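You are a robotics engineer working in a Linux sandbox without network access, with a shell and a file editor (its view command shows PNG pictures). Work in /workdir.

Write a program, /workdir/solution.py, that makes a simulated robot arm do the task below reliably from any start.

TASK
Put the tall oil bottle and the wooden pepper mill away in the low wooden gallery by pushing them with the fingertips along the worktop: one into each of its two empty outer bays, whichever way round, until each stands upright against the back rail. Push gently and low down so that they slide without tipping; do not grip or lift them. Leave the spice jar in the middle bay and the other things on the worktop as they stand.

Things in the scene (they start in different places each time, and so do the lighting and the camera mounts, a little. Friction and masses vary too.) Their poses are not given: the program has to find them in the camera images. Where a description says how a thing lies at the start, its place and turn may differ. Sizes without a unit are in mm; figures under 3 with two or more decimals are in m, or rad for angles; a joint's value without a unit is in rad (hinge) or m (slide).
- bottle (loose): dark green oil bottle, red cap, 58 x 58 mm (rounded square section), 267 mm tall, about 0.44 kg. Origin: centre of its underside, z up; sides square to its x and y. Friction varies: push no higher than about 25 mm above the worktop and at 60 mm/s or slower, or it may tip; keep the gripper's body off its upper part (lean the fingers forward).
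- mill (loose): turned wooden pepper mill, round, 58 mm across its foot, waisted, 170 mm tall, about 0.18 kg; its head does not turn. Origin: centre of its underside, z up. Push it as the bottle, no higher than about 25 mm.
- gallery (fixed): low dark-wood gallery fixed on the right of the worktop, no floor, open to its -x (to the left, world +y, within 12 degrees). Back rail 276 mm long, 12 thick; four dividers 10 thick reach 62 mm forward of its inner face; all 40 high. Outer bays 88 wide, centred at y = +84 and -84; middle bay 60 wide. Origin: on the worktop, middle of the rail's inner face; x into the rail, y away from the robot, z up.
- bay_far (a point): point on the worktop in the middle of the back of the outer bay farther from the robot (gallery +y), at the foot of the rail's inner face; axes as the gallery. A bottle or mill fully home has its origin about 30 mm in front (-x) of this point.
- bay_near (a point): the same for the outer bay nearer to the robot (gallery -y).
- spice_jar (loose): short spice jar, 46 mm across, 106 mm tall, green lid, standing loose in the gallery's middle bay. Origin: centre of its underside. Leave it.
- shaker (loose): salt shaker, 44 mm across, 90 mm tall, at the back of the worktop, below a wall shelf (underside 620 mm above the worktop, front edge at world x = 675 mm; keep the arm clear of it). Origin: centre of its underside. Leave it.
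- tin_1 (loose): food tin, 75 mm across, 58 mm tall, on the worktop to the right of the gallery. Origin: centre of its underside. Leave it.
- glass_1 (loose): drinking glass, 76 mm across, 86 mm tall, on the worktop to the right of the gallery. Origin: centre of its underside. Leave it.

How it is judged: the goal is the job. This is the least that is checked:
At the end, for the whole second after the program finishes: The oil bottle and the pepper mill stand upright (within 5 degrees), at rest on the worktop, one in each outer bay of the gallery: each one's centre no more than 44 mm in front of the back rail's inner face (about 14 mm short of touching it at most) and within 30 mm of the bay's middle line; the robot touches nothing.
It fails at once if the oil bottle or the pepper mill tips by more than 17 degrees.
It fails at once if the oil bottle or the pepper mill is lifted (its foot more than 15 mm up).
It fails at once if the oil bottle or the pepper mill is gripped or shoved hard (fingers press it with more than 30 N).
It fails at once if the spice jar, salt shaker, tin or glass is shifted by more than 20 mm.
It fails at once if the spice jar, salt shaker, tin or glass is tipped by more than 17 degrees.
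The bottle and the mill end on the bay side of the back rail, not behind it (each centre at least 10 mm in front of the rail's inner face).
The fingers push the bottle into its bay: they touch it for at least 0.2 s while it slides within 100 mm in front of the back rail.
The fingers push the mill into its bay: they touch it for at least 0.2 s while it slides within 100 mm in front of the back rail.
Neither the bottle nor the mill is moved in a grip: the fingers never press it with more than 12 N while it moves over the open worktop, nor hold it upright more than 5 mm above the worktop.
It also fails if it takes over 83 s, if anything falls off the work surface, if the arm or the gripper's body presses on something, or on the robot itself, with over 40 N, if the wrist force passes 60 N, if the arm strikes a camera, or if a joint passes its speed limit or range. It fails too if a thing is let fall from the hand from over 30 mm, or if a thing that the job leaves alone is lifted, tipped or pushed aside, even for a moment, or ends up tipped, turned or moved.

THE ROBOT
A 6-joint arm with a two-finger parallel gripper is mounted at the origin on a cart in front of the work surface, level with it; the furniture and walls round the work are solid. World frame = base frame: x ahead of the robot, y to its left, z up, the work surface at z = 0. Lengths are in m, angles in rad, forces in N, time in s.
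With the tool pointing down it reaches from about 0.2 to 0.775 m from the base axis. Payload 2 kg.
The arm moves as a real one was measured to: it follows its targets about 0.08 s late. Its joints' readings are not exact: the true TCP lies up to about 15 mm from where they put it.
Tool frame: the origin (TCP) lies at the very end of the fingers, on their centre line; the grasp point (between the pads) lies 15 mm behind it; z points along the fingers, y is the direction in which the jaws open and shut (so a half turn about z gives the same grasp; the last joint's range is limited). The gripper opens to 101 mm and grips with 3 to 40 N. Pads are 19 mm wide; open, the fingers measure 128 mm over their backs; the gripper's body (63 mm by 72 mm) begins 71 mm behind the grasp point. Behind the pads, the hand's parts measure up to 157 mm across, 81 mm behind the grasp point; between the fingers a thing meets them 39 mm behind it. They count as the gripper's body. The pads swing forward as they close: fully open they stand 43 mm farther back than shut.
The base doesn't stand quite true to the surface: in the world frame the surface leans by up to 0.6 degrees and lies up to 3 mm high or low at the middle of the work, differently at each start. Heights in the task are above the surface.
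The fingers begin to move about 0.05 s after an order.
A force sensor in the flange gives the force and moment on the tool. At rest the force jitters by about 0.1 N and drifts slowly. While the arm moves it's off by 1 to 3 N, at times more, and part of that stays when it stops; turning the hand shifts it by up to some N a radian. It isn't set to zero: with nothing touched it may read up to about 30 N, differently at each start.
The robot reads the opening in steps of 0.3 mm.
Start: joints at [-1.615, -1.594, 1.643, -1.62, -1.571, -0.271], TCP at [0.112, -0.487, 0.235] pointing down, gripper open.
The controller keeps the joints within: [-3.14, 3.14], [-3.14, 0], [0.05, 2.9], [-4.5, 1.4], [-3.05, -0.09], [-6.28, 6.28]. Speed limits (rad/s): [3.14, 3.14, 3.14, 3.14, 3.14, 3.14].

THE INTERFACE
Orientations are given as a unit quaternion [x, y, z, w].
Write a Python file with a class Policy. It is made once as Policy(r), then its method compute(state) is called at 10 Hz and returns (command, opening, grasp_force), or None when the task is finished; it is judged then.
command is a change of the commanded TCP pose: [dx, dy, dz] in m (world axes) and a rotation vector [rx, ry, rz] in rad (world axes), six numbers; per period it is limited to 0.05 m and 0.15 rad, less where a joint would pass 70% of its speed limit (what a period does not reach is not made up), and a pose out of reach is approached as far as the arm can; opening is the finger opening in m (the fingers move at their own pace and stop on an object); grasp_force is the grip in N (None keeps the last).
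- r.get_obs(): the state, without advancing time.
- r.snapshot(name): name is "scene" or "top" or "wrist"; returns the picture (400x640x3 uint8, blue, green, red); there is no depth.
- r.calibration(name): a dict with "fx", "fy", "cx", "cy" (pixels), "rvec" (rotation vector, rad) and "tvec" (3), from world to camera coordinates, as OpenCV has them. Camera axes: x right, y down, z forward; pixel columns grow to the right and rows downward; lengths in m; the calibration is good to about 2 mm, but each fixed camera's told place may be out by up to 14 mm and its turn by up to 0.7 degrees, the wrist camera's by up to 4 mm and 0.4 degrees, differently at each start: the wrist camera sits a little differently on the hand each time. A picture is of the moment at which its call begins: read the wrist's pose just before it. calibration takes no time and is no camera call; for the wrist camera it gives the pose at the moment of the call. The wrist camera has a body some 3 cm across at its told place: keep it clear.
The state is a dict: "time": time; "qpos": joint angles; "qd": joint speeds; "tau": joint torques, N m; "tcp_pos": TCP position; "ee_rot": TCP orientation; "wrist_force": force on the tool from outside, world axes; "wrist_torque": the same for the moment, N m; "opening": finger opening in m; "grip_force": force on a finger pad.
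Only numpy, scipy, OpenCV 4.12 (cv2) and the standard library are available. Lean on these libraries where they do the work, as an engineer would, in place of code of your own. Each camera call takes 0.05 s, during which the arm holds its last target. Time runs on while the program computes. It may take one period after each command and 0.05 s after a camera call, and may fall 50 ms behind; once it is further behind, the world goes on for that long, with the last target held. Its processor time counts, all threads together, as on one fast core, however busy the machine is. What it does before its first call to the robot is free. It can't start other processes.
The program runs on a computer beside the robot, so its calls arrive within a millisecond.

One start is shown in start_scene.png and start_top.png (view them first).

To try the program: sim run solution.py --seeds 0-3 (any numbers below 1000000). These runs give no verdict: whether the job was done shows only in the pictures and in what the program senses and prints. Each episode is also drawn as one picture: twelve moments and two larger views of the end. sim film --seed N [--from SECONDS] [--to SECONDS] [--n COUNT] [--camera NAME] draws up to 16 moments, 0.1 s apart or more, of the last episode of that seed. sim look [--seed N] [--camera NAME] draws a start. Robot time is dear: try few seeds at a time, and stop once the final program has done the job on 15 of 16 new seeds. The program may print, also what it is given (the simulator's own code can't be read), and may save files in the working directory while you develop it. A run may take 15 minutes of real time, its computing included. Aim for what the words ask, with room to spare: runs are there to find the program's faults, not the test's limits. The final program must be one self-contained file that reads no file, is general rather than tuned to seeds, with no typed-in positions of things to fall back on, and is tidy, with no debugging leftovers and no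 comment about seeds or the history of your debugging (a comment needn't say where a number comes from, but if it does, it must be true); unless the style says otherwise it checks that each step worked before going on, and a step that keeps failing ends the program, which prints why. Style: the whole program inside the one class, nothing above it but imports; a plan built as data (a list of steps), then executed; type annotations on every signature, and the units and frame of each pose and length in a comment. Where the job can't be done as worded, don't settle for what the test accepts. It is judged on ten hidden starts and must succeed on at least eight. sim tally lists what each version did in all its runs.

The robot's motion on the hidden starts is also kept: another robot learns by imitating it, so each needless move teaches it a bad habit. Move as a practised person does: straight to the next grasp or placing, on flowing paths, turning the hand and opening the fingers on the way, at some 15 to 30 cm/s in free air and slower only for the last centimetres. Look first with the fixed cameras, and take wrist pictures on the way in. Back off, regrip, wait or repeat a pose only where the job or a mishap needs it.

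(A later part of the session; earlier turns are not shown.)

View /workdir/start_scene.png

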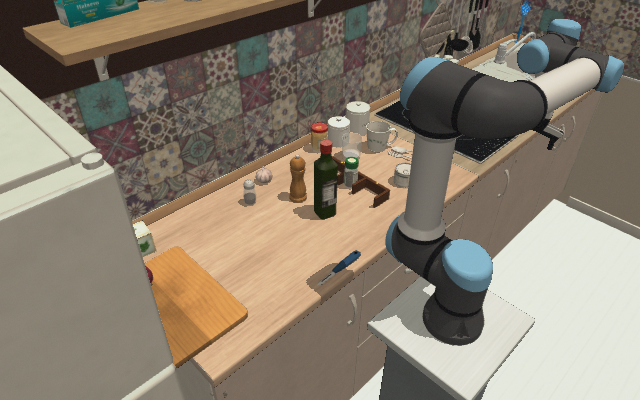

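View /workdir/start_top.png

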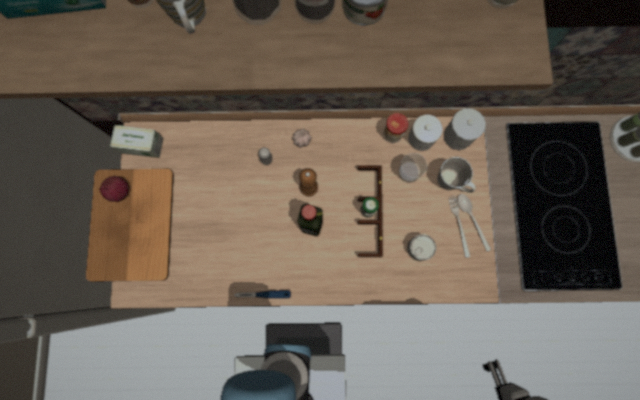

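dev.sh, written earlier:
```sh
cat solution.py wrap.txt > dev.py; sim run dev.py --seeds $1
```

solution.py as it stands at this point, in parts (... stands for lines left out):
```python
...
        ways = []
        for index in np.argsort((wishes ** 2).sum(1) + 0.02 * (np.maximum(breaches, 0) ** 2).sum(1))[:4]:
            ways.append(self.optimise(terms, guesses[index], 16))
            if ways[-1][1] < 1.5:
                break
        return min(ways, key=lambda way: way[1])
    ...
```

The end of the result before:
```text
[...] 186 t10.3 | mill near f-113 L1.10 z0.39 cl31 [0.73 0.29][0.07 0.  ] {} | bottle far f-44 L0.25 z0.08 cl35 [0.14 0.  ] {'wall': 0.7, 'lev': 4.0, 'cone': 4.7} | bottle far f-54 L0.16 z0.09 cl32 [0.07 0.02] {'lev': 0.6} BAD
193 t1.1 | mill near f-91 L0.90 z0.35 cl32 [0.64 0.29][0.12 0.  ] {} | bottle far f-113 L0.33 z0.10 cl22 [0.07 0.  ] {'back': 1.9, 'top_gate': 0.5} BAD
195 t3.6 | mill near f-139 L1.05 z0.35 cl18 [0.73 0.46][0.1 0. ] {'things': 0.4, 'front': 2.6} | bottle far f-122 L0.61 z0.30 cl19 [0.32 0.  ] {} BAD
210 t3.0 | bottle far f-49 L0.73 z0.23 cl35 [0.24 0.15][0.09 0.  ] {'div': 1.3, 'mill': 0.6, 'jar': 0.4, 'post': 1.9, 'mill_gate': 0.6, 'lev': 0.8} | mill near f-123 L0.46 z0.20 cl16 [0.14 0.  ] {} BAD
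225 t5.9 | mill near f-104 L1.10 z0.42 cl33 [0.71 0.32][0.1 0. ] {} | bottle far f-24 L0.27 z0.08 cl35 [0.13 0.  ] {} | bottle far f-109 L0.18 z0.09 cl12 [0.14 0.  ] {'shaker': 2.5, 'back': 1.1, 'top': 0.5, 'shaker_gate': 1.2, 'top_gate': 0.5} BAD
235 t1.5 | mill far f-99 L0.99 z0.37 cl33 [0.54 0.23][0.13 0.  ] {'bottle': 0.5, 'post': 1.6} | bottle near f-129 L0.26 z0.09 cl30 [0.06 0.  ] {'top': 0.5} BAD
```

```bash
cd /workdir; sed -i 's/if ways\[-1\]\[1\] < 1.5:/if ways[-1][1] < 2.5:/' solution.py; bash dev.sh 25,0,24,18 2>&1 | cut -c1-190
```

```text
seed 25: ran (29.09 s, 0.54 s of it while the program computed)
  peaks (forces smoothed over 0.04 s; joint_speed as a share of its limit): {'wrist_N': 8.65, 'joint_speed': 0.43}
  printed:
    tag 6012 mount [-2.5  1.1  0. ] {'gallery': array([ 460.1, -302.5,   -0. ,  -92.6]), 'bottle': array([511.7,  75.2,   0. ,  41.9]), 'mill': array([409.5,  83.6,   0. ,  -1.1]), 'shaker':
    0.0 travel {'thing': 'mill', 'bay': 'near', 'face': np.float64(-1.6701312723454873), 'final': True}
      1.7 travel gallery a=1.00 [-1.4 -0.6] [ 478.1 -300.    11.9  -93.1] d [18.   2.5 11.9 -0.5] rel 
      4.4 close_in mill a=0.92 [-0.4 -0.3] [425.4  91.4   6.9  -1.1] d [-2.1  5.3 -5.  -0. ] rel [ 65.7  -2.8 -70.5   5. ]
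    5.4 push {'thing': 'mill', 'bay': 'near', 'face': np.float64(-1.6701312723454873), 'final': True}
      5.9 push mill a=0.92 [-0.6 -0.5] [424.5  70.6   7.1 -94.8] d [ 0.9 -2.  -0.  -0. ] rel [ 30.9   1.1 -12.   -0. ]
      7.5 push mill a=0.90 [-0.8 -0.6] [416.9  -2.3   8.2 -94.6] d [ 0.1  0.1 -0.  -0. ] rel [ 30.8   1.2 -11.9  -0. ]
      8.9 push mill a=0.77 [-1.  -0.6] [410.7 -71.8   9.2 -94.5] d [-0.   0.1 -0.  -0. ] rel [ 30.7   1.1 -12.   -0. ]
      10.4 push mill a=0.73 [-1.2 -0.7] [ 405.2 -141.5   10.1  -94.3] d [ 0.  0. -0. -0.] rel [ 30.7   1.1 -12.   -0. ]
      11.4 push gallery a=0.86 [-0.9 -0.6] [ 480.  -299.6    6.1  -92.8] d [ 1.9  0.4 -5.9  0.3] rel 
      11.4 push mill a=0.73 [-1.4 -0.8] [ 401.4 -191.3   10.8  -94. ] d [ 0.1  0.2 -0.  -0. ] rel [ 30.5   1.2 -12.   -0. ]
      12.4 push gallery a=0.99 [-1.3 -0.8] [ 480.  -300.6    6.2  -93. ] d [ 0.  -1.   0.1 -0.3] rel 
      12.4 push mill a=0.84 [-1.3 -0.6] [ 399.3 -237.3    6.2  -93.3] d [ 0.1 -0.9  0.   0. ] rel [ 31.4   1.4 -13.5   0. ]
      15.1 check mill a=0.92 [-1.3 -0.5] [ 397.8 -267.     8.5  -93.1] d [ 0.1  2.4  2.3 -0. ] rel [ 58.7   1.4 -36.7   0. ]
      15.1 check gallery a=0.94 [-1.2 -0.7] [ 480.1 -300.1    7.   -93.2] d [ 0.1  0.5  0.8 -0.1] rel 
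    the mill is home: -1.0 mm off the rail and 0.0 mm off the middle of its bay
    15.1 travel {'thing': 'bottle', 'bay': 'far', 'face': np.float64(-0.839128695978532), 'final': True}
      16.8 close_in bottle a=0.95 [ 0.6 -1.2] [529.9  86.4   8.3  44.2] d [2.3 3.3 1.4 2.3] rel [ 75.9  15.3 -68.9   3.7]
    17.9 push {'thing': 'bottle', 'bay': 'far', 'face': np.float64(-0.839128695978532), 'final': True}
      18.4 push bottle a=0.98 [ 0.6 -1.2] [539.3  70.    8.2 -49.1] d [0.8 0.9 0.  1.1] rel [ 34.8   1.2 -12.    1.1]
      20.1 push bottle a=0.96 [ 0.5 -1.2] [561.6  -7.7   7.9 -65.6] d [ 0.1 -0.1  0.   1. ] rel [ 34.9   1.3 -12.1   1. ]
      21.5 push bottle a=0.95 [ 0.5 -1.1] [570.3 -77.5   7.7 -75.9] d [ 0.  -0.   0.   1.5] rel [ 34.9   1.3 -12.2   1.5]
      23.0 push bottle a=0.95 [ 0.4 -1. ] [ 572.5 -147.7    7.4  -83.5] d [ 0.1 -0.1  0.   1.5] rel [ 35.1   1.4 -12.2   1.5]
      24.0 push gallery a=1.00 [ 0.4 -1. ] [ 479.8 -299.     7.   -93.2] d [-0.3  1.1  0.1  0. ] rel 
      24.0 push bottle a=0.95 [ 0.4 -0.9] [ 571.4 -197.6    7.3  -86.6] d [ 0.1 -0.   0.   2.2] rel [ 35.1   1.5 -12.2   2.2]
      25.0 push gallery a=0.97 [ 0.3 -1. ] [ 479.9 -299.6    7.   -93. ] d [ 0.1 -0.6 -0.   0.2] rel 
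      25.0 push bottle a=0.91 [ 0.2 -0.9] [ 568.3 -242.2    7.2  -90.5] d [-0.1 -0.2  0.   0.8] rel [ 35.3   1.4 -12.2   0.8]
      27.7 check bottle a=0.95 [-0.2 -1. ] [ 565.  -274.6    8.   -93.1] d [-0.5  1.5  1.  -0.5] rel [ 73.    1.  -55.8  -0.5]
      27.7 check gallery a=0.99 [-0.3 -1. ] [ 479.6 -299.2    7.4  -93. ] d [-0.2  0.5  0.3 -0.1] rel 
    the bottle is home: -0.5 mm off the rail and -0.0 mm off the middle of its bay
    done: the mill is in the near bay, the bottle is in the far bay
seed 0: ran (24.25 s, 0.4 s of it while the program computed)
  peaks (forces smoothed over 0.04 s; joint_speed as a share of its limit): {'wrist_N': 6.3, 'joint_speed': 0.31}
  printed:
    tag 7930 mount [ 1.1  1.7 -0.7] {'gallery': array([ 579.3, -195.6,    0. , -101.6]), 'bottle': array([625.1, -43.8,  -0. ,  63.8]), 'mill': array([544.5, 190. ,   0. ,   2.3]), 'shaker':
    0.0 travel {'thing': 'bottle', 'bay': 'far', 'face': np.float64(-0.4567838059116731), 'final': True}
      2.6 travel bottle a=0.98 [ 0.8 -0.6] [623.6 -41.8   9.4  63.7] d [-1.5  2.   9.4 -0.1] rel [  87.3  190.6 -142.1   13.2]
      3.4 close_in bottle a=0.98 [ 1.  -1.2] [621.9 -40.4  10.5  63.5] d [-1.7  1.4  1.2 -0.2] rel [ 80.8   8.6 -71.5   0.4]
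    4.5 push {'thing': 'bottle', 'bay': 'far', 'face': np.float64(-0.4567838059116731), 'final': True}
      5.0 push bottle a=1.00 [ 1.1 -1.1] [634.4 -45.   10.4 -38. ] d [ 0.7  0.2 -0.   0.7] rel [ 35.4   0.6 -11.7   0.7]
      5.8 push bottle a=1.00 [ 1.1 -1.2] [654.4 -65.5  10.1 -59.6] d [-0.2 -0.1 -0.   0.3] rel [ 35.4   0.3 -11.7   0.3]
      6.9 push gallery a=0.98 [ 1.1 -1.3] [ 580.5 -189.7   10.9 -101.8] d [ 2.7  4.   1.5 -0.2] rel 
      6.9 push bottle a=1.00 [ 1.2 -1.3] [ 669.1 -106.     9.8  -79.7] d [ 0.3  0.1 -0.   0.4] rel [ 35.4   0.6 -11.8   0.4]
      7.8 push gallery a=0.87 [ 1.1 -1.4] [ 580.4 -190.3   10.4 -101.2] d [-0.  -0.6 -0.5  0.6] rel 
      7.8 push bottle a=1.00 [ 1.2 -1.4] [ 672.1 -146.2   10.8  -93.1] d [-0.1  0.3 -0.   0.1] rel [ 35.    0.5 -11.5   0.1]
      10.3 check bottle a=1.00 [ 1.6 -1.6] [ 667.7 -179.4   10.  -100.1] d [-0.6 -0.3 -0.4  0.2] rel [ 64.7  -0.  -39.4   0.2]
      10.3 check gallery a=0.96 [ 1.4 -1.5] [ 579.8 -191.1   10.4 -101.1] d [-0.7 -0.8 -0.1  0.2] rel 
    the bottle is home: -1.4 mm off the rail and 0.1 mm off the middle of its bay
    10.3 travel {'thing': 'mill', 'bay': 'near', 'face': np.float64(-1.6752021316185701), 'final': True}
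      12.3 close_in mill a=0.97 [ 2.2 -1.9] [535.6 191.6  13.4   2.3] d [-10.1  -4.4   2.5  -0. ] rel [ 76.7 -12.  -61.5   8.5]
    13.4 push {'thing': 'mill', 'bay': 'near', 'face': np.float64(-1.6752021316185701), 'final': True}
      13.9 push mill a=0.93 [ 2.  -1.9] [534.3 171.6  13.2 -95.5] d [ 0.1 -1.1 -0.   0. ] rel [ 30.1   0.2 -12.    0. ]
      15.1 push mill a=0.93 [ 1.9 -2. ] [529.9 117.6  12.7 -95.8] d [-0.  0. -0.  0.] rel [ 30.1   0.2 -12.    0. ]
      16.5 push mill a=0.94 [ 1.9 -2.1] [524.1  48.1  12.1 -96.4] d [ 0.  0. -0.  0.] rel [ 30.    0.2 -12.    0. ]
      17.9 push mill a=0.98 [ 1.8 -2.2] [517.4 -21.5  11.5 -97.5] d [ 0. -0. -0.  0.] rel [ 30.1   0.2 -12.1   0. ]
      19.0 push gallery a=0.99 [ 1.8 -2.1] [ 580.2 -190.5    8.4 -100.8] d [ 0.4  0.6 -2.   0.3] rel 
      19.0 push mill a=1.00 [ 1.6 -2.2] [512.1 -71.2  11.1 -98.6] d [-0. -0. -0.  0.] rel [ 30.1   0.2 -12.1   0. ]
      19.9 push gallery a=0.95 [ 1.5 -2.1] [ 580.3 -190.8    8.5 -101. ] d [ 0.1 -0.3  0.1 -0.2] rel 
      19.9 push mill a=0.94 [ 1.3 -2.3] [ 506.9 -116.4    8.9  -99.6] d [-0.1 -0.6  0.   0. ] rel [ 30.7   0.2 -12.6   0. ]
      22.9 check mill a=0.93 [ 1.6 -2.4] [ 501.9 -147.8   10.9 -100.8] d [-1.3  0.5  2.4 -0. ] rel [ 69.6  -1.1 -54.3   0. ]
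      22.9 check gallery a=0.98 [ 1.5 -2.1] [ 579.4 -191.5    9.1 -100.9] d [-0.9 -0.7  0.6  0.1] rel 
    the mill is home: -1.2 mm off the rail and -0.4 mm off the middle of its bay
    done: the bottle is in the far bay, the mill is in the near bay
seed 24: ran (21.5 s, 1.3 s of it while the program computed)
  peaks (forces smoothed over 0.04 s; joint_speed as a share of its limit): {'wrist_N': 7.3, 'joint_speed': 0.42}
  printed:
    tag 6655 mount [-3.  -4.2  0.4] {'gallery': array([ 566.6, -109.8,   -0. ,  -90. ]), 'bottle': array([686.2, 106.1,  -0. ,  55.8]), 'mill': array([500.7,  30.8,  -0. ,   3.4]), 'shaker':
    0.0 travel {'thing': 'mill', 'bay': 'near', 'face': np.float64(-1.9129136692141682), 'final': True}
      3.7 travel gallery a=0.92 [ 0.9 -1.4] [ 584.  -126.9    7.4  -90.1] d [ 17.4 -17.2   7.4  -0.1] rel 
      4.3 travel mill a=0.91 [ 2.  -2.4] [512.6  14.2   9.9   3.4] d [-5.6  0.6  2.6  0. ] rel [  81.1   15.9 -157.7   12.3]
      4.8 close_in mill a=0.99 [ 2.  -2.4] [515.6  16.6  10.3   3.4] d [3.  2.4 0.4 0. ] rel [ 72.7   2.8 -69.6  10.7]
    5.8 push {'thing': 'mill', 'bay': 'near', 'face': np.float64(-1.9129136692141682), 'final': True}
      6.3 push gallery a=0.93 [ 1.9 -2.3] [ 586.5 -123.7    7.8  -89.6] d [2.5 3.3 0.5 0.5] rel 
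      6.3 push mill a=0.99 [ 1.8 -2.5] [512.9  -0.7   9.9 -97.9] d [ 0.1 -0.7 -0.  -0. ] rel [ 29.7   0.2 -12.1  -0. ]
      7.7 push gallery a=0.94 [ 1.6 -2.3] [ 587.1 -124.1    6.7  -89.7] d [ 0.6 -0.5 -1.1 -0.1] rel 
      7.7 push mill a=0.97 [ 1.6 -2.5] [504.4 -64.2   8.5 -93.2] d [-0.  -0.3 -0.  -0. ] rel [ 30.    0.2 -12.1  -0. ]
      10.3 check mill a=0.98 [ 1.9 -2.6] [501.9 -97.5   8.6 -89.9] d [-1.2  0.1  1.9 -0. ] rel [ 59.5  -0.9 -37.    0. ]
      10.3 check gallery a=0.96 [ 1.7 -2.2] [ 586.7 -124.7    7.   -89.6] d [-0.4 -0.5  0.3  0.1] rel 
    the mill is home: -1.7 mm off the rail and -0.6 mm off the middle of its bay
    10.3 travel {'thing': 'bottle', 'bay': 'far', 'face': np.float64(-0.5967897526621355), 'final': True}
      11.3 travel bottle a=0.91 [ 0.7 -2.8] [700.4  93.6  10.8  61.3] d [2.4 4.1 0.9 5.5] rel [ 49.4 113.8 -84.   28.3]
      11.9 close_in bottle a=0.96 [ 0.9 -2.6] [702.8  93.3   9.4  61.7] d [ 2.4 -0.3 -1.4  0.4] rel [ 82.4   7.2 -68.9   2.3]
    12.9 push {'thing': 'bottle', 'bay': 'far', 'face': np.float64(-0.5967897526621355), 'final': True}
      13.4 push bottle a=0.96 [ 1.  -2.5] [709.   92.6   9.3 -40.6] d [ 1.  -0.1 -0.   0.5] rel [ 35.8   0.6 -11.6   0.5]
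      14.2 push bottle a=0.91 [ 1.  -2.5] [718.4  87.2   9.  -65.2] d [-0.   0.1 -0.   0.8] rel [ 35.6   0.6 -11.7   0.8]
      15.6 push bottle a=0.89 [ 1.  -2.5] [707.3  22.3   8.1 -85.3] d [ 0.9 -0.4  0.   2.1] rel [ 36.1   1.5 -11.9   2.1]
      16.7 push gallery a=0.97 [ 1.  -2.4] [ 585.7 -124.3    8.9  -90. ] d [-1.   0.4  1.9 -0.4] rel 
      16.7 push bottle a=0.95 [ 1.  -2.4] [686.9 -24.3   7.7 -91. ] d [0.2 0.  0.  2.2] rel [ 36.    1.6 -11.9   2.2]
      17.6 push gallery a=0.99 [ 1.  -2.3] [ 586.8 -124.     9.1  -89.9] d [1.2 0.3 0.2 0.2] rel 
      17.6 push bottle a=1.00 [ 1.1 -2.3] [669.2 -65.1   8.9 -92.3] d [-0.3  0.8 -0.   0.8] rel [ 35.2   1.3 -11.4   0.8]
      20.1 check bottle a=1.00 [ 1.2 -2. ] [668.8 -95.    9.1 -86.7] d [-1.9 -0.3 -0.  -0.2] rel [ 74.5  -0.7 -56.7  -0.2]
      20.1 check gallery a=0.99 [ 1.1 -2.1] [ 586.  -124.4    9.3  -89.8] d [-0.9 -0.4  0.2  0.1] rel 
    the bottle is home: -1.2 mm off the rail and -1.0 mm off the middle of its bay
    done: the mill is in the near bay, the bottle is in the far bay
seed 18: ran (29.27 s, 1.02 s of it while the program computed)
  peaks (forces smoothed over 0.04 s; joint_speed as a share of its limit): {'wrist_N': 6.61, 'joint_speed': 0.31}
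  printed:
    tag 7786 mount [ 0.6  2.5 -1.9] {'gallery': array([ 577.9, -260.3,   -0. ,  -99.7]), 'bottle': array([544.8,  71. ,  -0. ,  66.8]), 'mill': array([624.5, 148.1,   0. ,   3.2]), 'shaker':
    0.0 travel {'thing': 'bottle', 'bay': 'near', 'face': np.float64(-0.4047254822529507), 'final': True}
      2.6 travel gallery a=0.94 [-1.3 -1.3] [ 581.1 -268.9    4.9  -99.6] d [ 3.3 -8.6  4.9  0.1] rel 
      3.8 travel bottle a=0.97 [ 0.6 -1.4] [547.9  67.9   5.2  68. ] d [-0.2  5.5  0.3  1.2] rel [  71.9   74.2 -113.7    6.9]
      4.2 close_in bottle a=0.98 [ 0.9 -2. ] [546.8  67.5   5.7  68. ] d [-1.2 -0.4  0.5  0.1] rel [ 78.3   8.5 -71.9   1.1]
    5.4 push {'thing': 'bottle', 'bay': 'near', 'face': np.float64(-0.4047254822529507), 'final': True}
      5.9 push bottle a=0.93 [ 0.9 -2. ] [555.5  66.3   5.7 -36.8] d [ 1.2 -0.7  0.  -0.1] rel [ 36.4   0.2 -11.6  -0.1]
      7.2 push bottle a=0.91 [ 0.9 -1.9] [572.5  26.8   5.5 -69.8] d [0.3 0.2 0.  0.4] rel [ 36.3   0.5 -11.8   0.4]
      8.7 push bottle a=0.88 [ 0.9 -1.9] [567.  -44.    5.3 -79.2] d [ 0.  -0.   0.   0.5] rel [ 36.4   0.6 -11.9   0.5]
      10.1 push bottle a=0.96 [ 0.9 -1.9] [ 549.5 -112.4    5.2  -93.3] d [0.1 0.1 0.  0.5] rel [ 36.3   0.6 -11.8   0.5]
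      11.2 push gallery a=0.96 [ 0.7 -1.9] [ 581.2 -271.4    7.7  -99.7] d [ 0.1 -2.5  2.8 -0.1] rel 
      11.2 push bottle a=0.95 [ 0.8 -1.9] [ 529.2 -157.4    5.1 -106.4] d [0.  0.1 0.  0.8] rel [ 36.2   0.6 -11.8   0.8]
      12.1 push gallery a=0.96 [ 0.6 -1.9] [ 581.1 -271.     7.4  -99.8] d [-0.2  0.4 -0.3 -0.1] rel 
      12.1 push bottle a=1.00 [ 0.7 -2. ] [ 509.5 -198.2    7.5 -112.7] d [ 0.1  0.7 -0.  -1.1] rel [ 35.5   0.4 -11.2  -1.1]
      14.2 check bottle a=0.95 [ 1. -2.] [ 502.2 -227.1    7.5 -104.4] d [-1.   0.5  0.1 -0.7] rel [ 64.6  -0.9 -38.8  -0.7]
      14.2 check gallery a=1.00 [ 0.7 -2. ] [ 581.1 -270.7    8.6 -100. ] d [ 0.   0.3  1.2 -0.2] rel 
    the bottle is home: -1.5 mm off the rail and -1.3 mm off the middle of its bay
    14.2 travel {'thing': 'mill', 'bay': 'far', 'face': np.float64(-1.4185897814589468), 'final': True}
      16.1 close_in mill a=0.93 [ 2. -1.] [622.5 144.   11.6   3.2] d [-5.  -1.   6.5  0. ] rel [ 72.1  -0.9 -59.6  -4.2]
    17.2 push {'thing': 'mill', 'bay': 'far', 'face': np.float64(-1.4185897814589468), 'final': True}
      17.7 push mill a=0.94 [ 1.9 -1. ] [627.  125.2  11.5 -81.4] d [ 1.  -1.8  0.  -0. ] rel [ 30.9   0.7 -12.   -0. ]
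      18.7 push mill a=0.91 [ 1.6 -1. ] [636.4  77.5  11.2 -82. ] d [-0. -0.  0. -0.] rel [ 30.9   0.6 -12.1  -0. ]
      20.2 push mill a=0.90 [ 1.5 -1.1] [649.7   9.1  10.7 -83.7] d [-0.  -0.2  0.  -0. ] rel [ 31.1   0.6 -12.1  -0. ]
      21.6 push mill a=0.84 [ 1.4 -1.1] [661.4 -59.7  10.2 -86.3] d [-0.  -0.2  0.  -0. ] rel [ 31.3   0.5 -12.1  -0. ]
      23.1 push mill a=0.77 [ 1.4 -1.2] [ 669.7 -128.9    9.6  -90. ] d [-0.1 -0.2  0.   0. ] rel [ 31.5   0.4 -12.1   0. ]
      24.1 push gallery a=0.99 [ 1.4 -1.4] [ 581.3 -269.1   10.4 -100.4] d [ 0.2  1.5  1.7 -0.4] rel 
      24.1 push mill a=0.62 [ 1.3 -1.3] [ 672.5 -178.5    9.3  -93.3] d [-0.1 -0.1  0.   0. ] rel [ 31.6   0.4 -12.1   0. ]
      25.1 push gallery a=0.93 [ 1.1 -1.4] [ 581.6 -269.8   10.9 -100. ] d [ 0.3 -0.6  0.5  0.4] rel 
      25.1 push mill a=0.81 [ 1.2 -1.6] [ 672.3 -222.5   10.5  -97. ] d [ 0.2  0.1  0.  -0. ] rel [ 31.5   0.6 -11.5  -0. ]
      27.9 check mill a=0.90 [ 1.3 -1.5] [ 668.6 -256.5   13.   -99.4] d [-0.6  0.8  2.1 -0. ] rel [ 70.1  -0.2 -54.6   0. ]
      27.9 check gallery a=0.96 [ 1.1 -1.8] [ 580.7 -270.1   11.3 -100. ] d [-1.  -0.3  0.5 -0. ] rel 
    the mill is home: -0.8 mm off the rail and 0.2 mm off the middle of its bay
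    done: the bottle is in the near bay, the mill is in the far bay
seed 0 drawn, picture: /workdir/pics/film_14_0.png
seed 18 drawn, picture: /workdir/pics/film_14_18.png
seed 24 drawn, picture: /workdir/pics/film_14_24.png
seed 25 drawn, picture: /workdir/pics/film_14_25.png
4 run
```

View /workdir/pics/film_14_24.png

View /workdir/pics/film_14_18.png

```bash
cd /workdir; cat -n solution.py | sed -n '1,130p;400,900p'
```

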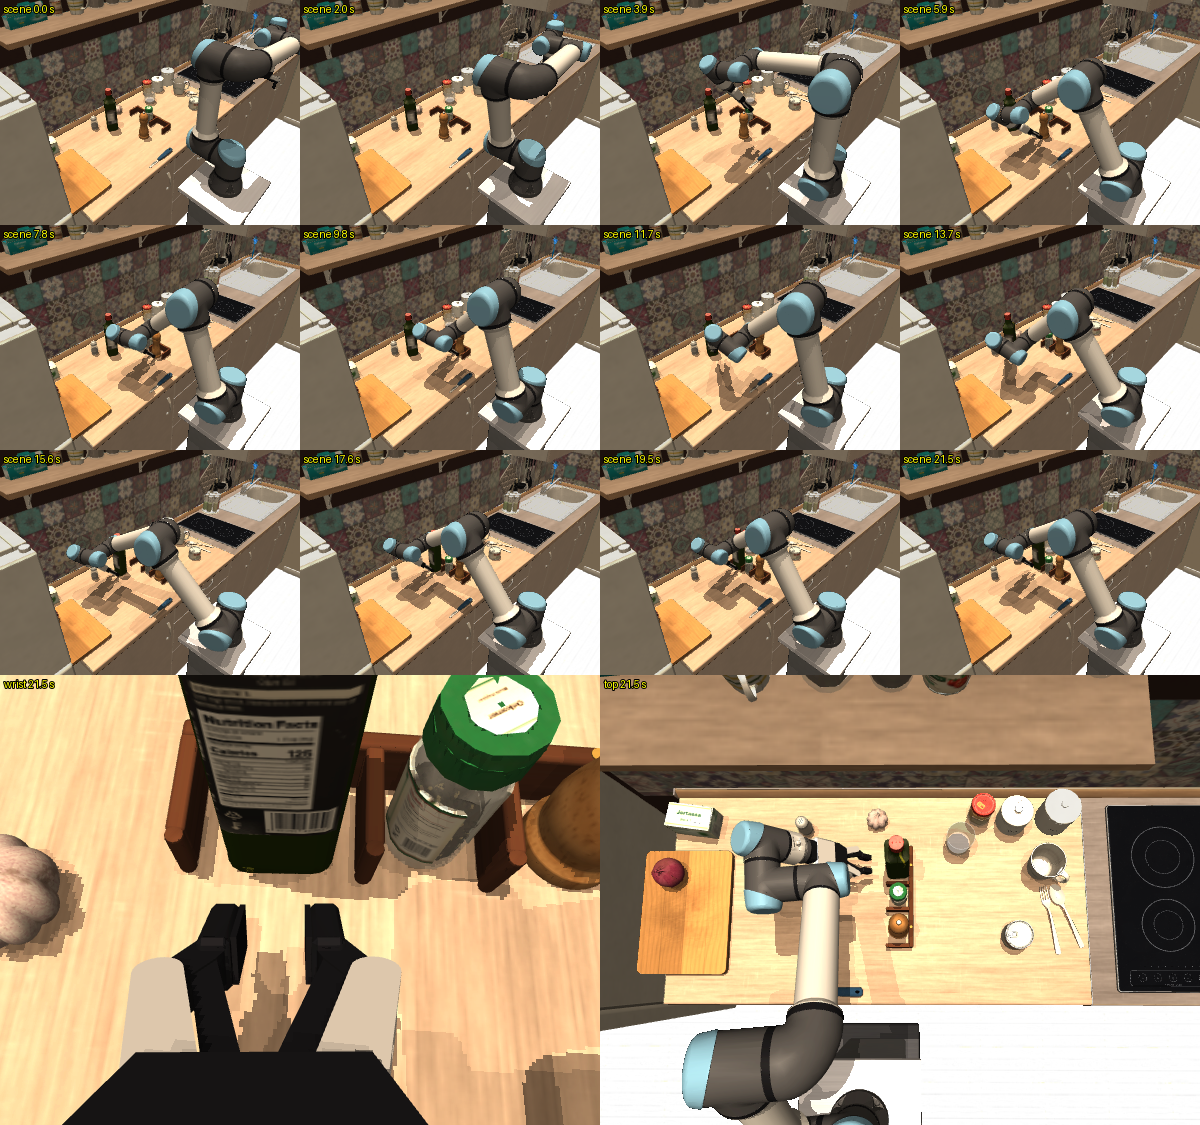

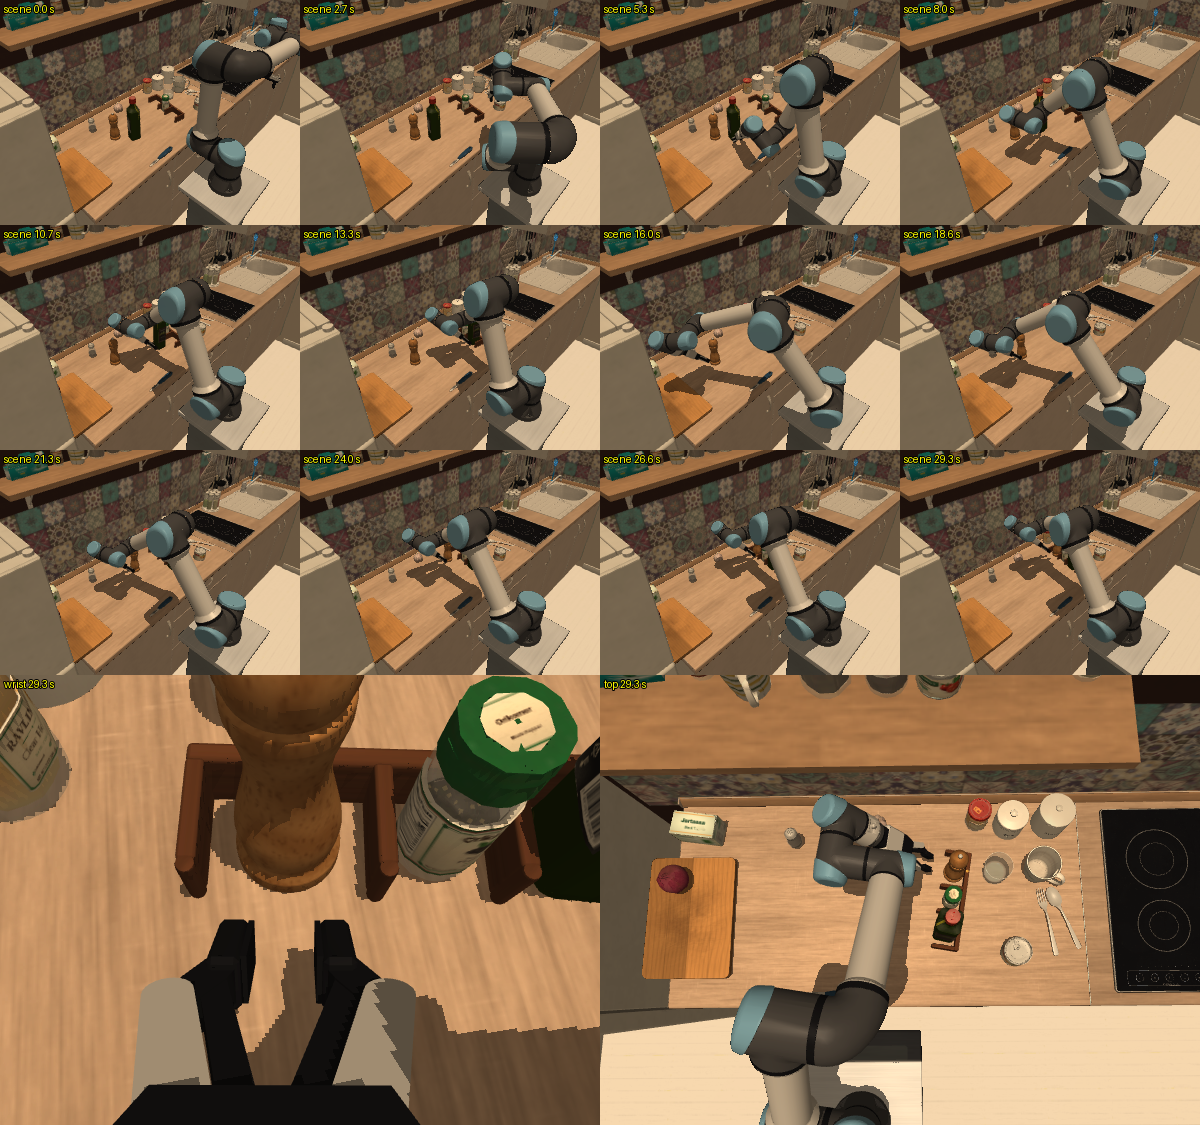

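```text
     1	from itertools import permutations, product
     2	from typing import Any, Callable, Generator, Optional
     3	
     4	import cv2
     5	import numpy as np
     6	from scipy.optimize import least_squares
     7	from scipy.spatial.transform import Rotation
     8	from scipy.special import comb
     9	
    10	
    11	class Policy:
    12	    """Pushes the oil bottle and the pepper mill into the outer bays of the gallery.
    13	
    14	    The hand leans forward with its fingers a little apart. The two tips rest on a side of the bottle, or
    15	    cradle the mill, so each thing follows the hand along a gentle curve. The top camera finds the things,
    16	    a list of steps is planned, and wrist pictures correct each step while it runs.
    17	
    18	    Lengths are in m, angles in rad, forces in N, speeds in m/s. "World" is the base frame as the joint
    19	    readings give it. There are two kinds of pose, both in the world frame unless a comment says otherwise:
    20	      thing pose (x, y, z, yaw): the thing's origin and its turn about z;
    21	      hand pose (x, y, z, heading, lean): the TCP, the direction of pushing, and the fingers' tilt from
    22	      straight down towards that direction. The wrist camera is on the forward, upper side of the hand.
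    23	    """
    24	
    25	    # Outlines of the standing things: (height above the foot, half width), m, in the thing's frame.
    26	    PROFILE = {
    27	        "bottle": [(0.0, 0.027), (0.003, 0.03), (0.05, 0.03), (0.1, 0.03), (0.15, 0.03), (0.192, 0.03),
    28	                   (0.213, 0.016), (0.24, 0.016), (0.24, 0.0175), (0.267, 0.0175)],
    29	        "mill": [(0.0, 0.0292), (0.005, 0.0292), (0.011, 0.0285), (0.016, 0.0255), (0.028, 0.0273),
    30	                 (0.042, 0.0262), (0.06, 0.0216), (0.078, 0.018), (0.095, 0.0202), (0.11, 0.024),
    31	                 (0.116, 0.0235), (0.132, 0.0253), (0.146, 0.0214), (0.161, 0.007)],
    32	        "jar": [(0.0, 0.026), (0.106, 0.026)],
    33	    }
    34	    # Upright cylinders that enclose each thing: (radius, height), m.
    35	    BULK = {"bottle": [(0.037, 0.205), (0.02, 0.267)], "mill": [(0.029, 0.17)],
    36	            "jar": [(0.026, 0.106)], "shaker": [(0.028, 0.09)]}
    37	    HALF = 0.0295                                   # m, half width of the bottle's and the mill's foot
    38	    CORNER = {"bottle": 0.0137, "mill": 0.0295}     # m, radius of the foot's corners
    39	    DIVIDERS = (-0.133, -0.035, 0.035, 0.133)       # m, gallery y
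    40	    BAYS = {"near": -0.084, "far": 0.084}           # m, gallery y
    41	    # Room that the robot keeps out of: (low corner, high corner), m, world frame.
    42	    KEEP_OUT = np.array([
    43	        [(0.2, 0.62, -1.0), (2.0, 2.0, 2.0)],       # fridge
    44	        [(0.675, -2.0, 0.62), (2.0, 2.0, 2.0)],     # wall shelf
    45	        [(0.86, -2.0, -1.0), (2.0, 2.0, 2.0)],      # back wall
    46	        [(0.28, 0.46, -1.0), (2.0, 2.0, 0.1)],      # left end of the worktop
    47	        [(0.28, 0.38, -1.0), (2.0, 2.0, 0.025)],    # chopping board
    48	        [(0.28, -0.02, -1.0), (0.33, 0.22, 0.02)],  # front strip, with the peeler
    49	        [(0.755, -2.0, -1.0), (2.0, 0.03, 0.06)]])  # back strip, with the garlic
    50	
    51	    # Spheres that enclose the hand: (x, y, z, radius), m, tool frame. The last is the wrist camera.
    52	    HAND = np.array([(0, s * y, z, r) for y, z, r in ((0.017, -0.012, 0.012), (0.02, -0.04, 0.02),
    53	                                                     (0.02, -0.075, 0.027)) for s in (-1, 1)]
    54	                    + [(0, 0, z, 0.048) for z in (-0.12, -0.17, -0.22, -0.27)] + [(0.0835, 0.0064, -0.172, 0.025)])
    55	    # The open fingers in a wrist picture from a truly mounted camera: row of the tips, and columns of the
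    56	    # inner edges 22 rows below that (pixels); and how far those edges are in front of the camera (m).
    57	    FINGERS = (265.2, 153.8, 437.7)
    58	    FINGER_DEPTH = 0.1506
    59	
    60	    GAP = 0.024                                     # m, opening of the fingers
    61	    LEAN = np.radians(40)
    62	    HEIGHT = 0.012                                  # m, TCP above the worktop; the tips touch 8 mm higher
    63	    REACH = {"bottle": 0.035, "mill": 0.029}        # m, from the TCP forward to the pushed thing's axis
    64	    GATE = np.array([0.04, 0.045])                  # m, behind and above contact: where a push is entered and left
    65	    FLARE = np.array([0.018, 0.0])                  # m, behind and above contact: the bend between it and the gate
    66	    OVERRUN = 0.004                                 # m, how far past the seen rail a push may creep to feel it
    67	    TRAVEL_SPEED, PUSH_SPEED, TOUCH_SPEED, CREEP_SPEED = 0.28, 0.05, 0.03, 0.0035
    68	    ACCELERATION = 0.5                              # m/s^2
    69	    PERIOD = 0.1                                    # s
    70	    LAG = 0.75                                      # share of a period's move that the arm has still to make
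    71	    TRIES = 4
    72	    TOLERATED = 3.0                                 # planning breach at which a 20 mm margin is used up
    73	    BLOCKED = 100.0                                 # planning cost of a breach beyond that
    74	
    75	    class StepFailed(Exception):
    76	        """A step did not work; the message says why."""
    77	
    78	    def __init__(self, r: Any) -> None:
    79	        cv2.setNumThreads(1)
    80	        self.r = r
    81	        self.shapes = self.build_shapes()
    82	        self.things: dict[str, np.ndarray] = {}     # thing poses
    83	        self.sighted: set[str] = set()              # things that the wrist camera has measured
    84	        self.stowed: dict[str, str] = {}            # the bay of each thing that is put away
    85	        self.mount = np.zeros(3)                    # m, wrist camera frame: correction to its told place
    86	        self.tilt = np.zeros(2)                     # rad, world x and y: correction to the hand's told lean
    87	        self.state: dict = {}
    88	        self.forces: list[np.ndarray] = []          # N, world axes, one for each period
    89	        self.targets: list[np.ndarray] = []         # hand poses commanded, one for each period
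    90	        self.junction = np.zeros(5)                 # hand pose at which the next move takes over
    91	        self.speed = 0.0
    92	        self.spare = self.PERIOD                    # s of the current period that no move has used yet
    93	        self.program = self.run()
    94	
    95	    def compute(self, state: dict) -> Optional[tuple[np.ndarray, float, float]]:
    96	        self.state = state
    97	        self.forces.append(np.asarray(state["wrist_force"], float))
    98	        self.note_shortfall()
    99	        pose = next(self.program, None)
   100	        if pose is None:
   101	            return None
   102	        last = self.targets[-1]
   103	        turn = Rotation.from_matrix(self.tool_axes(pose) @ self.tool_axes(last).T).as_rotvec()
   104	        self.targets.append(pose)
   105	        return np.r_[pose[:3] - last[:3], turn], self.GAP, 20.0
   106	
   107	    def note_shortfall(self) -> None:
   108	        """If the controller has cut a command short, correct the record so that the next command makes it up."""
   109	        hand = self.measured_hand(self.state)
   110	        self.targets = self.targets or [hand, hand]
   111	        move = self.targets[-1] - self.targets[-2]
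   112	        error = hand - (self.targets[-1] - self.LAG * move)
   113	        error[3] = self.wrap(error[3])
   114	        metric = (1, 1, 1, 0.2, 0.2)                # m per rad for the angles
   115	        if np.linalg.norm(error * metric) > 0.003 + 0.25 * np.linalg.norm(move * metric):
   116	            self.targets[-1] = self.targets[-1] + error
   117	
   118	    # ------------------------------------------------------------------------------------------ geometry
   119	
   120	    def build_shapes(self) -> dict[str, list[np.ndarray]]:
   121	        """Each thing as a list of convex pieces: corner points, m, in its own frame (the hand: tool frame)."""
   122	        def box(xs: tuple, ys: tuple, zs: tuple) -> np.ndarray:
   123	            return np.array([(x, y, z) for x in xs for y in ys for z in zs])
   124	
   125	        def board(x0: float, x1: float, y0: float, y1: float) -> np.ndarray:
   126	            ease, end, top = 0.0018, 0.004, 0.0385
   127	            return np.vstack([box((x0, x1), (y0 + end, y1 - end), (ease, top - ease)),
   128	                              box((x0 + end, x1 - end), (y0, y1), (ease, top - ease)),
   129	                              box((x0 + ease, x1 - ease), (y0 + ease, y1 - ease), (0.0, top))])
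   130	
   400	                raise self.StepFailed(f"the top camera does not show the {name}")
   401	            self.things[name] = pose[:4]
   402	            return free & (1 - self.silhouette(view, self.placed(name, pose), 1))
   403	
   404	        level, matches = section(self.evidence(view, "gallery"), 0.035, 0.001), []
   405	        for yaw in np.radians(np.arange(-104, -75, 2)):
   406	            template = np.zeros((111, 61), np.float32)
   407	            for piece in self.placed("gallery", np.array([0, 0, 0, yaw])):
   408	                corners = np.round((piece[:, 1::-1] / cell + (30, 55)) * 16).astype(np.int32)
   409	                cv2.fillConvexPoly(template, cv2.convexHull(corners), 1.0, shift=4)
   410	            score = cv2.filter2D(level, -1, template - cv2.GaussianBlur(template, (0, 0), 3))
   411	            score *= (x > 0.38) & (x < 0.7) & (y < 0.1)
   412	            matches.append((score.max(), peak(score) + (0, 0, 0, yaw)))
   413	        free = refine("gallery", [max(matches, key=lambda match: match[0])[1]], view["free"])
   414	
   415	        area = (self.to_local(grid, self.things["gallery"])[..., 0] < -0.06) & (x > 0.33) & (x < 0.82) & (y < 0.3)
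   416	        guess = peak(area * section(self.evidence(view, "cap"), 0.258, 0.017)
   417	                     * section(self.evidence(view, "glass"), 0.1, 0.04))
   418	        free = refine("bottle", [guess + (0, 0, 0, yaw) for yaw in np.arange(3) * np.pi / 6], free)
   419	        warm = self.evidence(view, "mill") * free
   420	        guess = peak(area * (np.minimum(section(warm, 0.135, 0.024), 2 * section(warm, 0.04, 0.027))
   421	                             - section(warm, 0.135, 0.08)))
   422	        free = refine("mill", [self.slide(view, "mill", warm, guess, free, 0.04)], free)
   423	        self.things["shaker"] = peak(area * (x > 0.6) * section(self.evidence(view, "shaker") * free, 0.05, 0.022))
   424	
   425	    def in_sight(self, name: str) -> bool:
   426	        """Whether the wrist camera now has most of a thing's foot in the picture and clear of the fingers."""
   427	        points = np.array([(x, y, 0) for x in (-0.03, 0.03) for y in (-0.03, 0.03)])
   428	        if name == "gallery":
   429	            points = np.array([(x, y, 0) for x in (-0.06, 0.0) for y in self.DIVIDERS])
   430	        model = self.camera(self.r.calibration("wrist"), self.mount)
   431	        u, v = self.project(model, self.to_world(points, self.things[name])).T
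   432	        return np.mean((np.abs(u - 320) < 300) & (v > 10) & (v < 215)) > 0.7
   433	
   434	    def measure(self, view: dict, name: str, doubt: float, height_doubt: float) -> bool:
   435	        """Update a thing pose from a wrist picture; False if the thing is not there.
   436	
   437	        doubt and height_doubt (m) say how far off the pose may be, along the worktop and upwards.
   438	        """
   439	        if not self.sighted:
   440	            doubt, height_doubt = 0.045, 0.008
   441	        guess, evidence = self.things[name], self.evidence(view, name)
   442	        others = [piece for other, pose in self.layout().items() if other != name and other in self.shapes
   443	                  for piece in self.placed(other, pose)]
   444	        level = self.tilted(view, self.tilt)
   445	        free = view["free"] & (1 - self.silhouette(level, others, 7))
   446	        turn_doubt = {"bottle": 0.2, "gallery": 0.02, "mill": 1e-3}[name]
   447	        tilt_doubt = 0.02 if doubt > 0.01 else 0.008
   448	        sigma = np.array([doubt / 2, doubt / 2, height_doubt, turn_doubt, tilt_doubt, tilt_doubt])
   449	        result, agreement = guess, 0.0
   450	        for turn in (0.0, 0.25, -0.25, 0.52, -0.52) if name == "bottle" and doubt > 0.01 else (0.0,):
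   451	            start = np.r_[self.slide(level, name, evidence, guess + (0, 0, 0, turn), free, doubt), self.tilt]
   452	            result, agreement = max((result, agreement), self.fit(view, name, evidence, start, sigma, free,
   453	                                                                  (10, 5, 3, 2)), key=lambda found: found[1])
   454	            if agreement > 0.8:
   455	                break
   456	        if agreement < 0.5:
   457	            return False
   458	        pose, self.tilt = result[:4], result[4:]
   459	        if name not in self.sighted:                # the top camera's error is much the same for all things
   460	            self.sighted.add(name)
   461	            for other in self.things.keys() - self.sighted:
   462	                self.things[other] = self.things[other] + np.r_[(pose - guess)[:3], 0]
   463	        self.things[name] = pose
   464	        return True
   465	
   466	    # ------------------------------------------------------------------------------------------ planning
   467	
   468	    def robot_spheres(self, hand: np.ndarray) -> tuple[np.ndarray, np.ndarray, np.ndarray]:
   469	        """Spheres round the hand and the arm at hand poses: centres (m, world frame) and radii (m).
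   470	
   471	        The third result is the room (m) left to the limits of the arm's reach, between the camera and the
   472	        forearm, and between the wrist and the upper arm.
   473	        """
   474	        upper, fore, offset, link, tool, shoulder = 0.425, 0.3922, 0.1333, 0.0997, 0.333, np.array([0, 0, 0.1625])
   475	        axes = self.tool_axes(hand)
   476	        gripper = hand[..., None, :3] + self.HAND[:, :3] @ np.swapaxes(axes, -1, -2)
   477	        wrist = hand[..., :3] - tool * axes[..., 2]
   478	        radius = np.maximum(np.hypot(wrist[..., 0], wrist[..., 1]), offset + 1e-3)
   479	        pan = np.arctan2(wrist[..., 1], wrist[..., 0]) - np.arcsin(offset / radius)
   480	        side = np.stack([-np.sin(pan), np.cos(pan), 0 * pan], -1)
   481	        outward = np.cross(axes[..., 2], side)
   482	        outward /= np.linalg.norm(outward, axis=-1, keepdims=True)
   483	        knee = wrist - link * outward
   484	        forearm_end = knee - offset * side
   485	        span = np.linalg.norm(forearm_end - shoulder, axis=-1, keepdims=True)
   486	        line = (forearm_end - shoulder) / span
< truncated lines 218-394 >
...:] * (self.backed(gate, slope) - gate)
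   664	        controls[:, 1] = (origin + lengths[:, :1] * (self.backed(origin, slope) - origin) if rising
   665	                          else (origin + controls[:, 2]) / 2)
   666	        return controls
   667	
   668	    def plan_travel(self, origin: np.ndarray, gate: np.ndarray, layout: dict[str, np.ndarray],
   669	                    rising: bool) -> tuple[np.ndarray, float]:
   670	        """Shape and cost of a short, smooth move between hand poses that keeps clear of everything."""
   671	        cylinders = self.cylinders(layout)
   672	        share = np.linspace(0, 1, 24)[1:-1]
   673	        extra = np.minimum(4 * np.minimum(share if rising else 1, 1 - share), 1)
   674	        margin = 0.018 + (0.012 if rising else 0.027) * extra      # m; wider until the wrist camera has looked
   675	
   676	        def terms(shape: np.ndarray) -> tuple[np.ndarray, np.ndarray]:
   677	            controls = self.travel_controls(shape, origin, gate, rising)
   678	            scale = (1, 1, 1, 0.3, 0.3)             # m per rad for the angles
   679	            hand = self.bezier(controls, 24)
   680	            wishes = [5 * np.diff(hand, axis=1) * scale, 0.7 * np.diff(controls, 2, axis=1) * scale, shape[:, 15:],
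   681	                      8 * shape[:, 3:15:5]]
   682	            if not rising:                          # on the way, the gallery should pass through the wrist picture
   683	                towards = (layout["gallery"][:3] - hand[:, 8:19, None, :3]) @ self.tool_axes(hand[:, 8:19])
   684	                up, across, depth = np.moveaxis(towards[:, :, 0] - self.HAND[-1, :3], -1, 0)
   685	                outside = np.maximum(np.abs([up / depth + 0.2, across / depth]).T - (0.1, 0.42), 0)
   686	                wishes.append(6 * np.linalg.norm(outside, axis=-1).min(0))
   687	            clear = self.clearances(hand[:, 1:-1], cylinders)
   688	            breaches = [150 * (margin[:, None] - clear), 150 * (gate[2] - 0.005 + 0.03 * extra - hand[:, 1:-1, 2])]
   689	            return tuple(np.concatenate([a.reshape(len(shape), -1) for a in group], -1) for group in (wishes, breaches))
   690	
   691	        guesses = np.array([np.r_[np.tile((dx, 0, dz, 0, 0), 3), 0, 0]
   692	                            for dz in (0.05, 0.18, 0.3) for dx in (0.0, -0.1, 0.1)])
   693	        wishes, breaches = terms(guesses)
   694	        ways = []
   695	        for index in np.argsort((wishes ** 2).sum(1) + 0.02 * (np.maximum(breaches, 0) ** 2).sum(1))[:4]:
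   696	            ways.append(self.optimise(terms, guesses[index], 16))
   697	            if ways[-1][1] < 2.5:
   698	                break
   699	        return min(ways, key=lambda way: way[1])
   700	
   701	    def plan(self, rising: bool) -> list[dict]:
   702	        """The steps that put away whatever is left: choose the bays and the order, then join up the strokes.
   703	
   704	        Bays taken crosswise and then pairs of strokes are only considered while no cheap plan has been found.
   705	        """
   706	        names = sorted({"bottle", "mill"} - self.stowed.keys(), key=lambda name: self.things[name][0])
   707	        bays = [bay for bay in self.BAYS if bay not in self.stowed.values()]
   708	        pairings = [list(zip(names, order)) for order in permutations(bays)]
   709	        best: tuple[float, list[dict]] = (self.BLOCKED, [])
   710	        for pairs, jobs in product((False, True), pairings):
   711	            if best[0] < (12 if pairs else 5):
   712	                break
   713	            options = [self.plan_jobs(order, pairs, best[0]) for order in permutations(jobs)]
   714	            for cost, strokes in sorted(options, key=lambda option: option[0]):
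   715	                if cost + 1.5 < best[0]:
   716	                    price, steps = self.join_up(strokes, rising)
   717	                    best = min(best, (cost + price, steps), key=lambda option: option[0])
   718	        if not best[1]:
   719	            raise self.StepFailed("there is no clear way to push what is left into the bays")
   720	        return best[1]
   721	
   722	    def plan_jobs(self, jobs: tuple, pairs: bool, limit: float) -> tuple[float, list[tuple[dict, dict]]]:
   723	        """Cost and strokes, each with the layout at its start, for (thing, bay) jobs in turn; stops past a limit."""
   724	        cost, strokes, layout = 0.0, [], self.layout()
   725	        for name, bay in jobs:
   726	            price, way = self.plan_thing(name, bay, layout, pairs)
   727	            cost += price
   728	            if cost > limit:
   729	                break
   730	            for stroke in way:
   731	                strokes.append((stroke, layout))
   732	                layout = {**layout, name: self.stroke_controls(stroke, stroke["shape"][None], layout[name])[0, -1]}
   733	        return cost, strokes
   734	
   735	    def join_up(self, strokes: list[tuple[dict, dict]], rising: bool) -> tuple[float, list[dict]]:
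   736	        """The steps for a series of strokes, each with the layout at its start, and the cost of travelling."""
   737	        cost, steps, origin = 0.0, [], self.junction
   738	        for stroke, layout in strokes:
   739	            start = layout[stroke["thing"]]
   740	            shape, price = self.plan_travel(origin, self.stroke_gate(stroke, start, 0), layout, rising)
   741	            steps += [{"do": "travel", "stroke": stroke, "shape": shape, "rising": rising},
   742	                      {"do": "close_in", "stroke": stroke},
   743	                      {"do": "push", "stroke": stroke},
   744	                      {"do": "back_off", "stroke": stroke, "last": stroke is strokes[-1][0]},
   745	                      {"do": "check", "stroke": stroke}]
   746	            cost, origin, rising = cost + price, self.stroke_gate(stroke, start, -1), True
   747	        return cost, steps
   748	
   749	    # ----------------------------------------------------------------------------------------- execution
   750	
   751	    def run(self) -> Generator[np.ndarray, None, None]:
   752	        """Look, plan and do the steps, yielding a hand pose for each period; after a mishap, plan anew."""
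   753	        self.junction = self.targets[-1]
   754	        self.calibrate_mount()
   755	        reason = ""
   756	        for _ in range(self.TRIES):
   757	            moved, step = len(self.targets) > 2, None
   758	            try:
   759	                if not moved:
   760	                    self.survey()
   761	                for step in self.plan(rising=moved):
   762	                    yield from getattr(self, step["do"])(step)
   763	                print("done:", ", ".join(f"the {name} is in the {bay} bay" for name, bay in self.stowed.items()))
   764	                return
   765	            except self.StepFailed as failure:
   766	                reason = str(failure)
   767	                print("a step failed:", reason)
   768	            if step is not None:
   769	                yield from self.recover(step)
   770	        print("giving up:", reason)
   771	
   772	    def follow(self, route: Callable[[], tuple[np.ndarray, np.ndarray]],
   773	               watch: Callable[[float], bool]) -> Generator[np.ndarray, None, None]:
   774	        """Move along route(), which gives hand poses and their speed limits, and blend in any change to it.
   775	
   776	        watch(distance left, m) runs each period and may end the move by returning True.
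   777	        """
   778	        path, limits = route()
   779	        index, at, slack = np.arange(len(path)), 0.0, self.junction - path[0]
   780	
   781	        def sample(poses: np.ndarray) -> np.ndarray:
   782	            return np.array([np.interp(at, index, column) for column in poses.T])
   783	
   784	        while True:
   785	            move = np.diff(path, axis=0)
   786	            length = np.linalg.norm(move * (1, 1, 1, 0.06, 0.06), axis=1) + 1e-9
   787	            run = np.r_[0, np.cumsum(length)]
   788	            turning = np.linalg.norm(move[:, 3:], axis=1) / length
   789	            bending = np.linalg.norm(np.gradient(move[:, :3] / length[:, None], axis=0), axis=1) / length
   790	            easy = np.minimum(0.9 / (turning + 1e-6), np.sqrt(1.5 * self.ACCELERATION / (bending + 1e-6)))
   791	            energy = np.minimum(limits, np.r_[easy, np.inf]) ** 2 + 2 * self.ACCELERATION * run
   792	            allowed = np.sqrt(np.maximum(np.minimum.accumulate(energy[::-1])[::-1] - 2 * self.ACCELERATION * run, 0))
   793	            before = here = np.interp(at, index, run)
   794	            while self.spare > 1e-6 and here < run[-1]:
   795	                self.speed = min(self.speed + 0.01 * self.ACCELERATION,
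   796	                                 max(np.interp(here, run, allowed), self.CREEP_SPEED))
   797	                here, self.spare = here + 0.01 * self.speed, self.spare - 0.01
   798	            at, left = np.interp(here, run, index), max(run[-1] - here, 0.0)
   799	            slack = slack * min(0.87, left / (run[-1] - before))
   800	            self.junction = sample(path) + slack
   801	            if left == 0 and limits[-1] > 0 and self.spare > 1e-6:
   802	                return
   803	            self.spare = self.PERIOD
   804	            yield self.junction
   805	            if left == 0 or watch(left):
   806	                return
   807	            previous, (path, limits) = sample(path), route()
   808	            slack = slack + previous - sample(path)
   809	
   810	    def load(self) -> tuple[float, float]:
   811	        """Force (N) that has lately come onto the hand: against its heading, and upwards."""
   812	        change = self.forces[-1] - np.median(self.forces[-9:-3] or self.forces, axis=0)
   813	        heading = self.junction[3]
   814	        return -change[0] * np.cos(heading) - change[1] * np.sin(heading), change[2]
   815	
   816	    def keep_off_worktop(self, *poses: np.ndarray) -> None:
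   817	        """If the fingertips scrape the worktop, raise the thing poses from which their height is taken."""
   818	        if self.load()[1] > 6:
   819	            for pose in poses:
   820	                pose[2] += 0.003
   821	
   822	    def adapt(self, stroke: dict) -> None:
   823	        """Bend a stroke to the latest thing poses."""
   824	        if stroke["final"]:
   825	            start, layout = self.things[stroke["thing"]], self.layout()
   826	            stroke["shape"] = self.optimise(lambda batch: self.stroke_terms(stroke, batch, start, layout),
   827	                                            stroke["shape"], 6)[0]
   828	
   829	    def travel(self, step: dict) -> Generator[np.ndarray, None, None]:
   830	        """Go to the gate behind a thing; picture the gallery and the thing as each first comes into sight."""
   831	        stroke, origin = step["stroke"], self.junction
   832	        name = stroke["thing"]
   833	        wanted = [thing for thing in ("gallery", name) if thing not in self.sighted]
   834	
   835	        def route() -> tuple[np.ndarray, np.ndarray]:
   836	            gate = self.stroke_gate(stroke, self.things[name], 0)
   837	            controls = self.travel_controls(step["shape"][None], origin, gate, step["rising"])[0]
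   838	            return self.bezier(controls, 80), np.r_[np.full(79, self.TRAVEL_SPEED), 0.1]
   839	
   840	        def watch(left: float) -> bool:
   841	            if np.hypot(*self.load()) > 15:
   842	                raise self.StepFailed(f"the hand met something on its way to the {name}")
   843	            due = [thing for thing in wanted if left > 0.04 and self.in_sight(thing)]
   844	            if due:
   845	                view = self.take_picture("wrist")
   846	                for thing in due:
   847	                    wanted.remove(thing)
   848	                    if self.measure(view, thing, 0.015, 0.003) and thing == name:
   849	                        self.adapt(stroke)
   850	            return False
   851	
   852	        yield from self.follow(route, watch)
   853	
   854	    def close_in(self, step: dict) -> Generator[np.ndarray, None, None]:
   855	        """Measure the thing from close by, then swoop down to it at pushing height."""
   856	        stroke = step["stroke"]
   857	        name = stroke["thing"]
   858	        if not self.measure(self.take_picture("wrist"), name, 0.02, 0.005):
   859	            raise self.StepFailed(f"the wrist camera does not show the {name} where it should be")
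   860	        self.adapt(stroke)
   861	
   862	        def route() -> tuple[np.ndarray, np.ndarray]:
   863	            gate = self.stroke_gate(stroke, self.things[name], 0)
   864	            controls = np.array([gate, self.backed(gate, self.FLARE - self.GATE), self.backed(gate, -self.GATE)])
   865	            return self.bezier(controls, 30), np.interp(np.arange(30), (0, 24), (0.11, self.TOUCH_SPEED))
   866	
   867	        def watch(left: float) -> bool:
   868	            self.keep_off_worktop(self.things[name])
   869	            if self.load()[0] > 9:
   870	                raise self.StepFailed(f"the fingers met something before the {name}")
   871	            return False
   872	
   873	        yield from self.follow(route, watch)
   874	
   875	    def push(self, step: dict) -> Generator[np.ndarray, None, None]:
   876	        """Push a thing along its curve, watching how it sits on the fingers, until the rail is felt."""
   877	        stroke = step["stroke"]
   878	        name, final = stroke["thing"], stroke["final"]
   879	        start = self.things[name].copy()
   880	        hold = np.array([self.REACH[name], 0.0])    # m, the thing's axis ahead and left of the TCP
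   881	        marks: list[float] = []                     # m left to go at which pictures are due
   882	        misses = 0
   883	
   884	        def curve() -> np.ndarray:
   885	            return self.bezier(self.stroke_controls(stroke, stroke["shape"][None], start)[0], 80)
   886	
   887	        def route() -> tuple[np.ndarray, np.ndarray]:
   888	            path = self.behind(curve(), hold)
   889	            if final:
   890	                beyond = np.r_[self.to_world(np.array([self.OVERRUN, 0, 0]), self.things["gallery"] * (0, 0, 0, 1)), 0, 0]
   891	                path = np.vstack([path, path[-1] + beyond])
   892	            left = np.linalg.norm(path[:, :2] - path[-1, :2], axis=1)
   893	            limits = np.clip(self.CREEP_SPEED + 2.5 * (left - self.OVERRUN * final), self.CREEP_SPEED, self.PUSH_SPEED)
   894	            return path, np.r_[limits[:-1], 0.0]
   895	
   896	        def carry(hand: np.ndarray) -> None:
   897	            centre, poses = self.to_world(np.r_[hold, 0], hand[:4]), curve()
   898	            height = poses[np.argmin(np.linalg.norm(poses[:, :2] - centre[:2], axis=1)), 2]
   899	            self.things[name] = np.r_[centre[:2], height, hand[3]]
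   900
```

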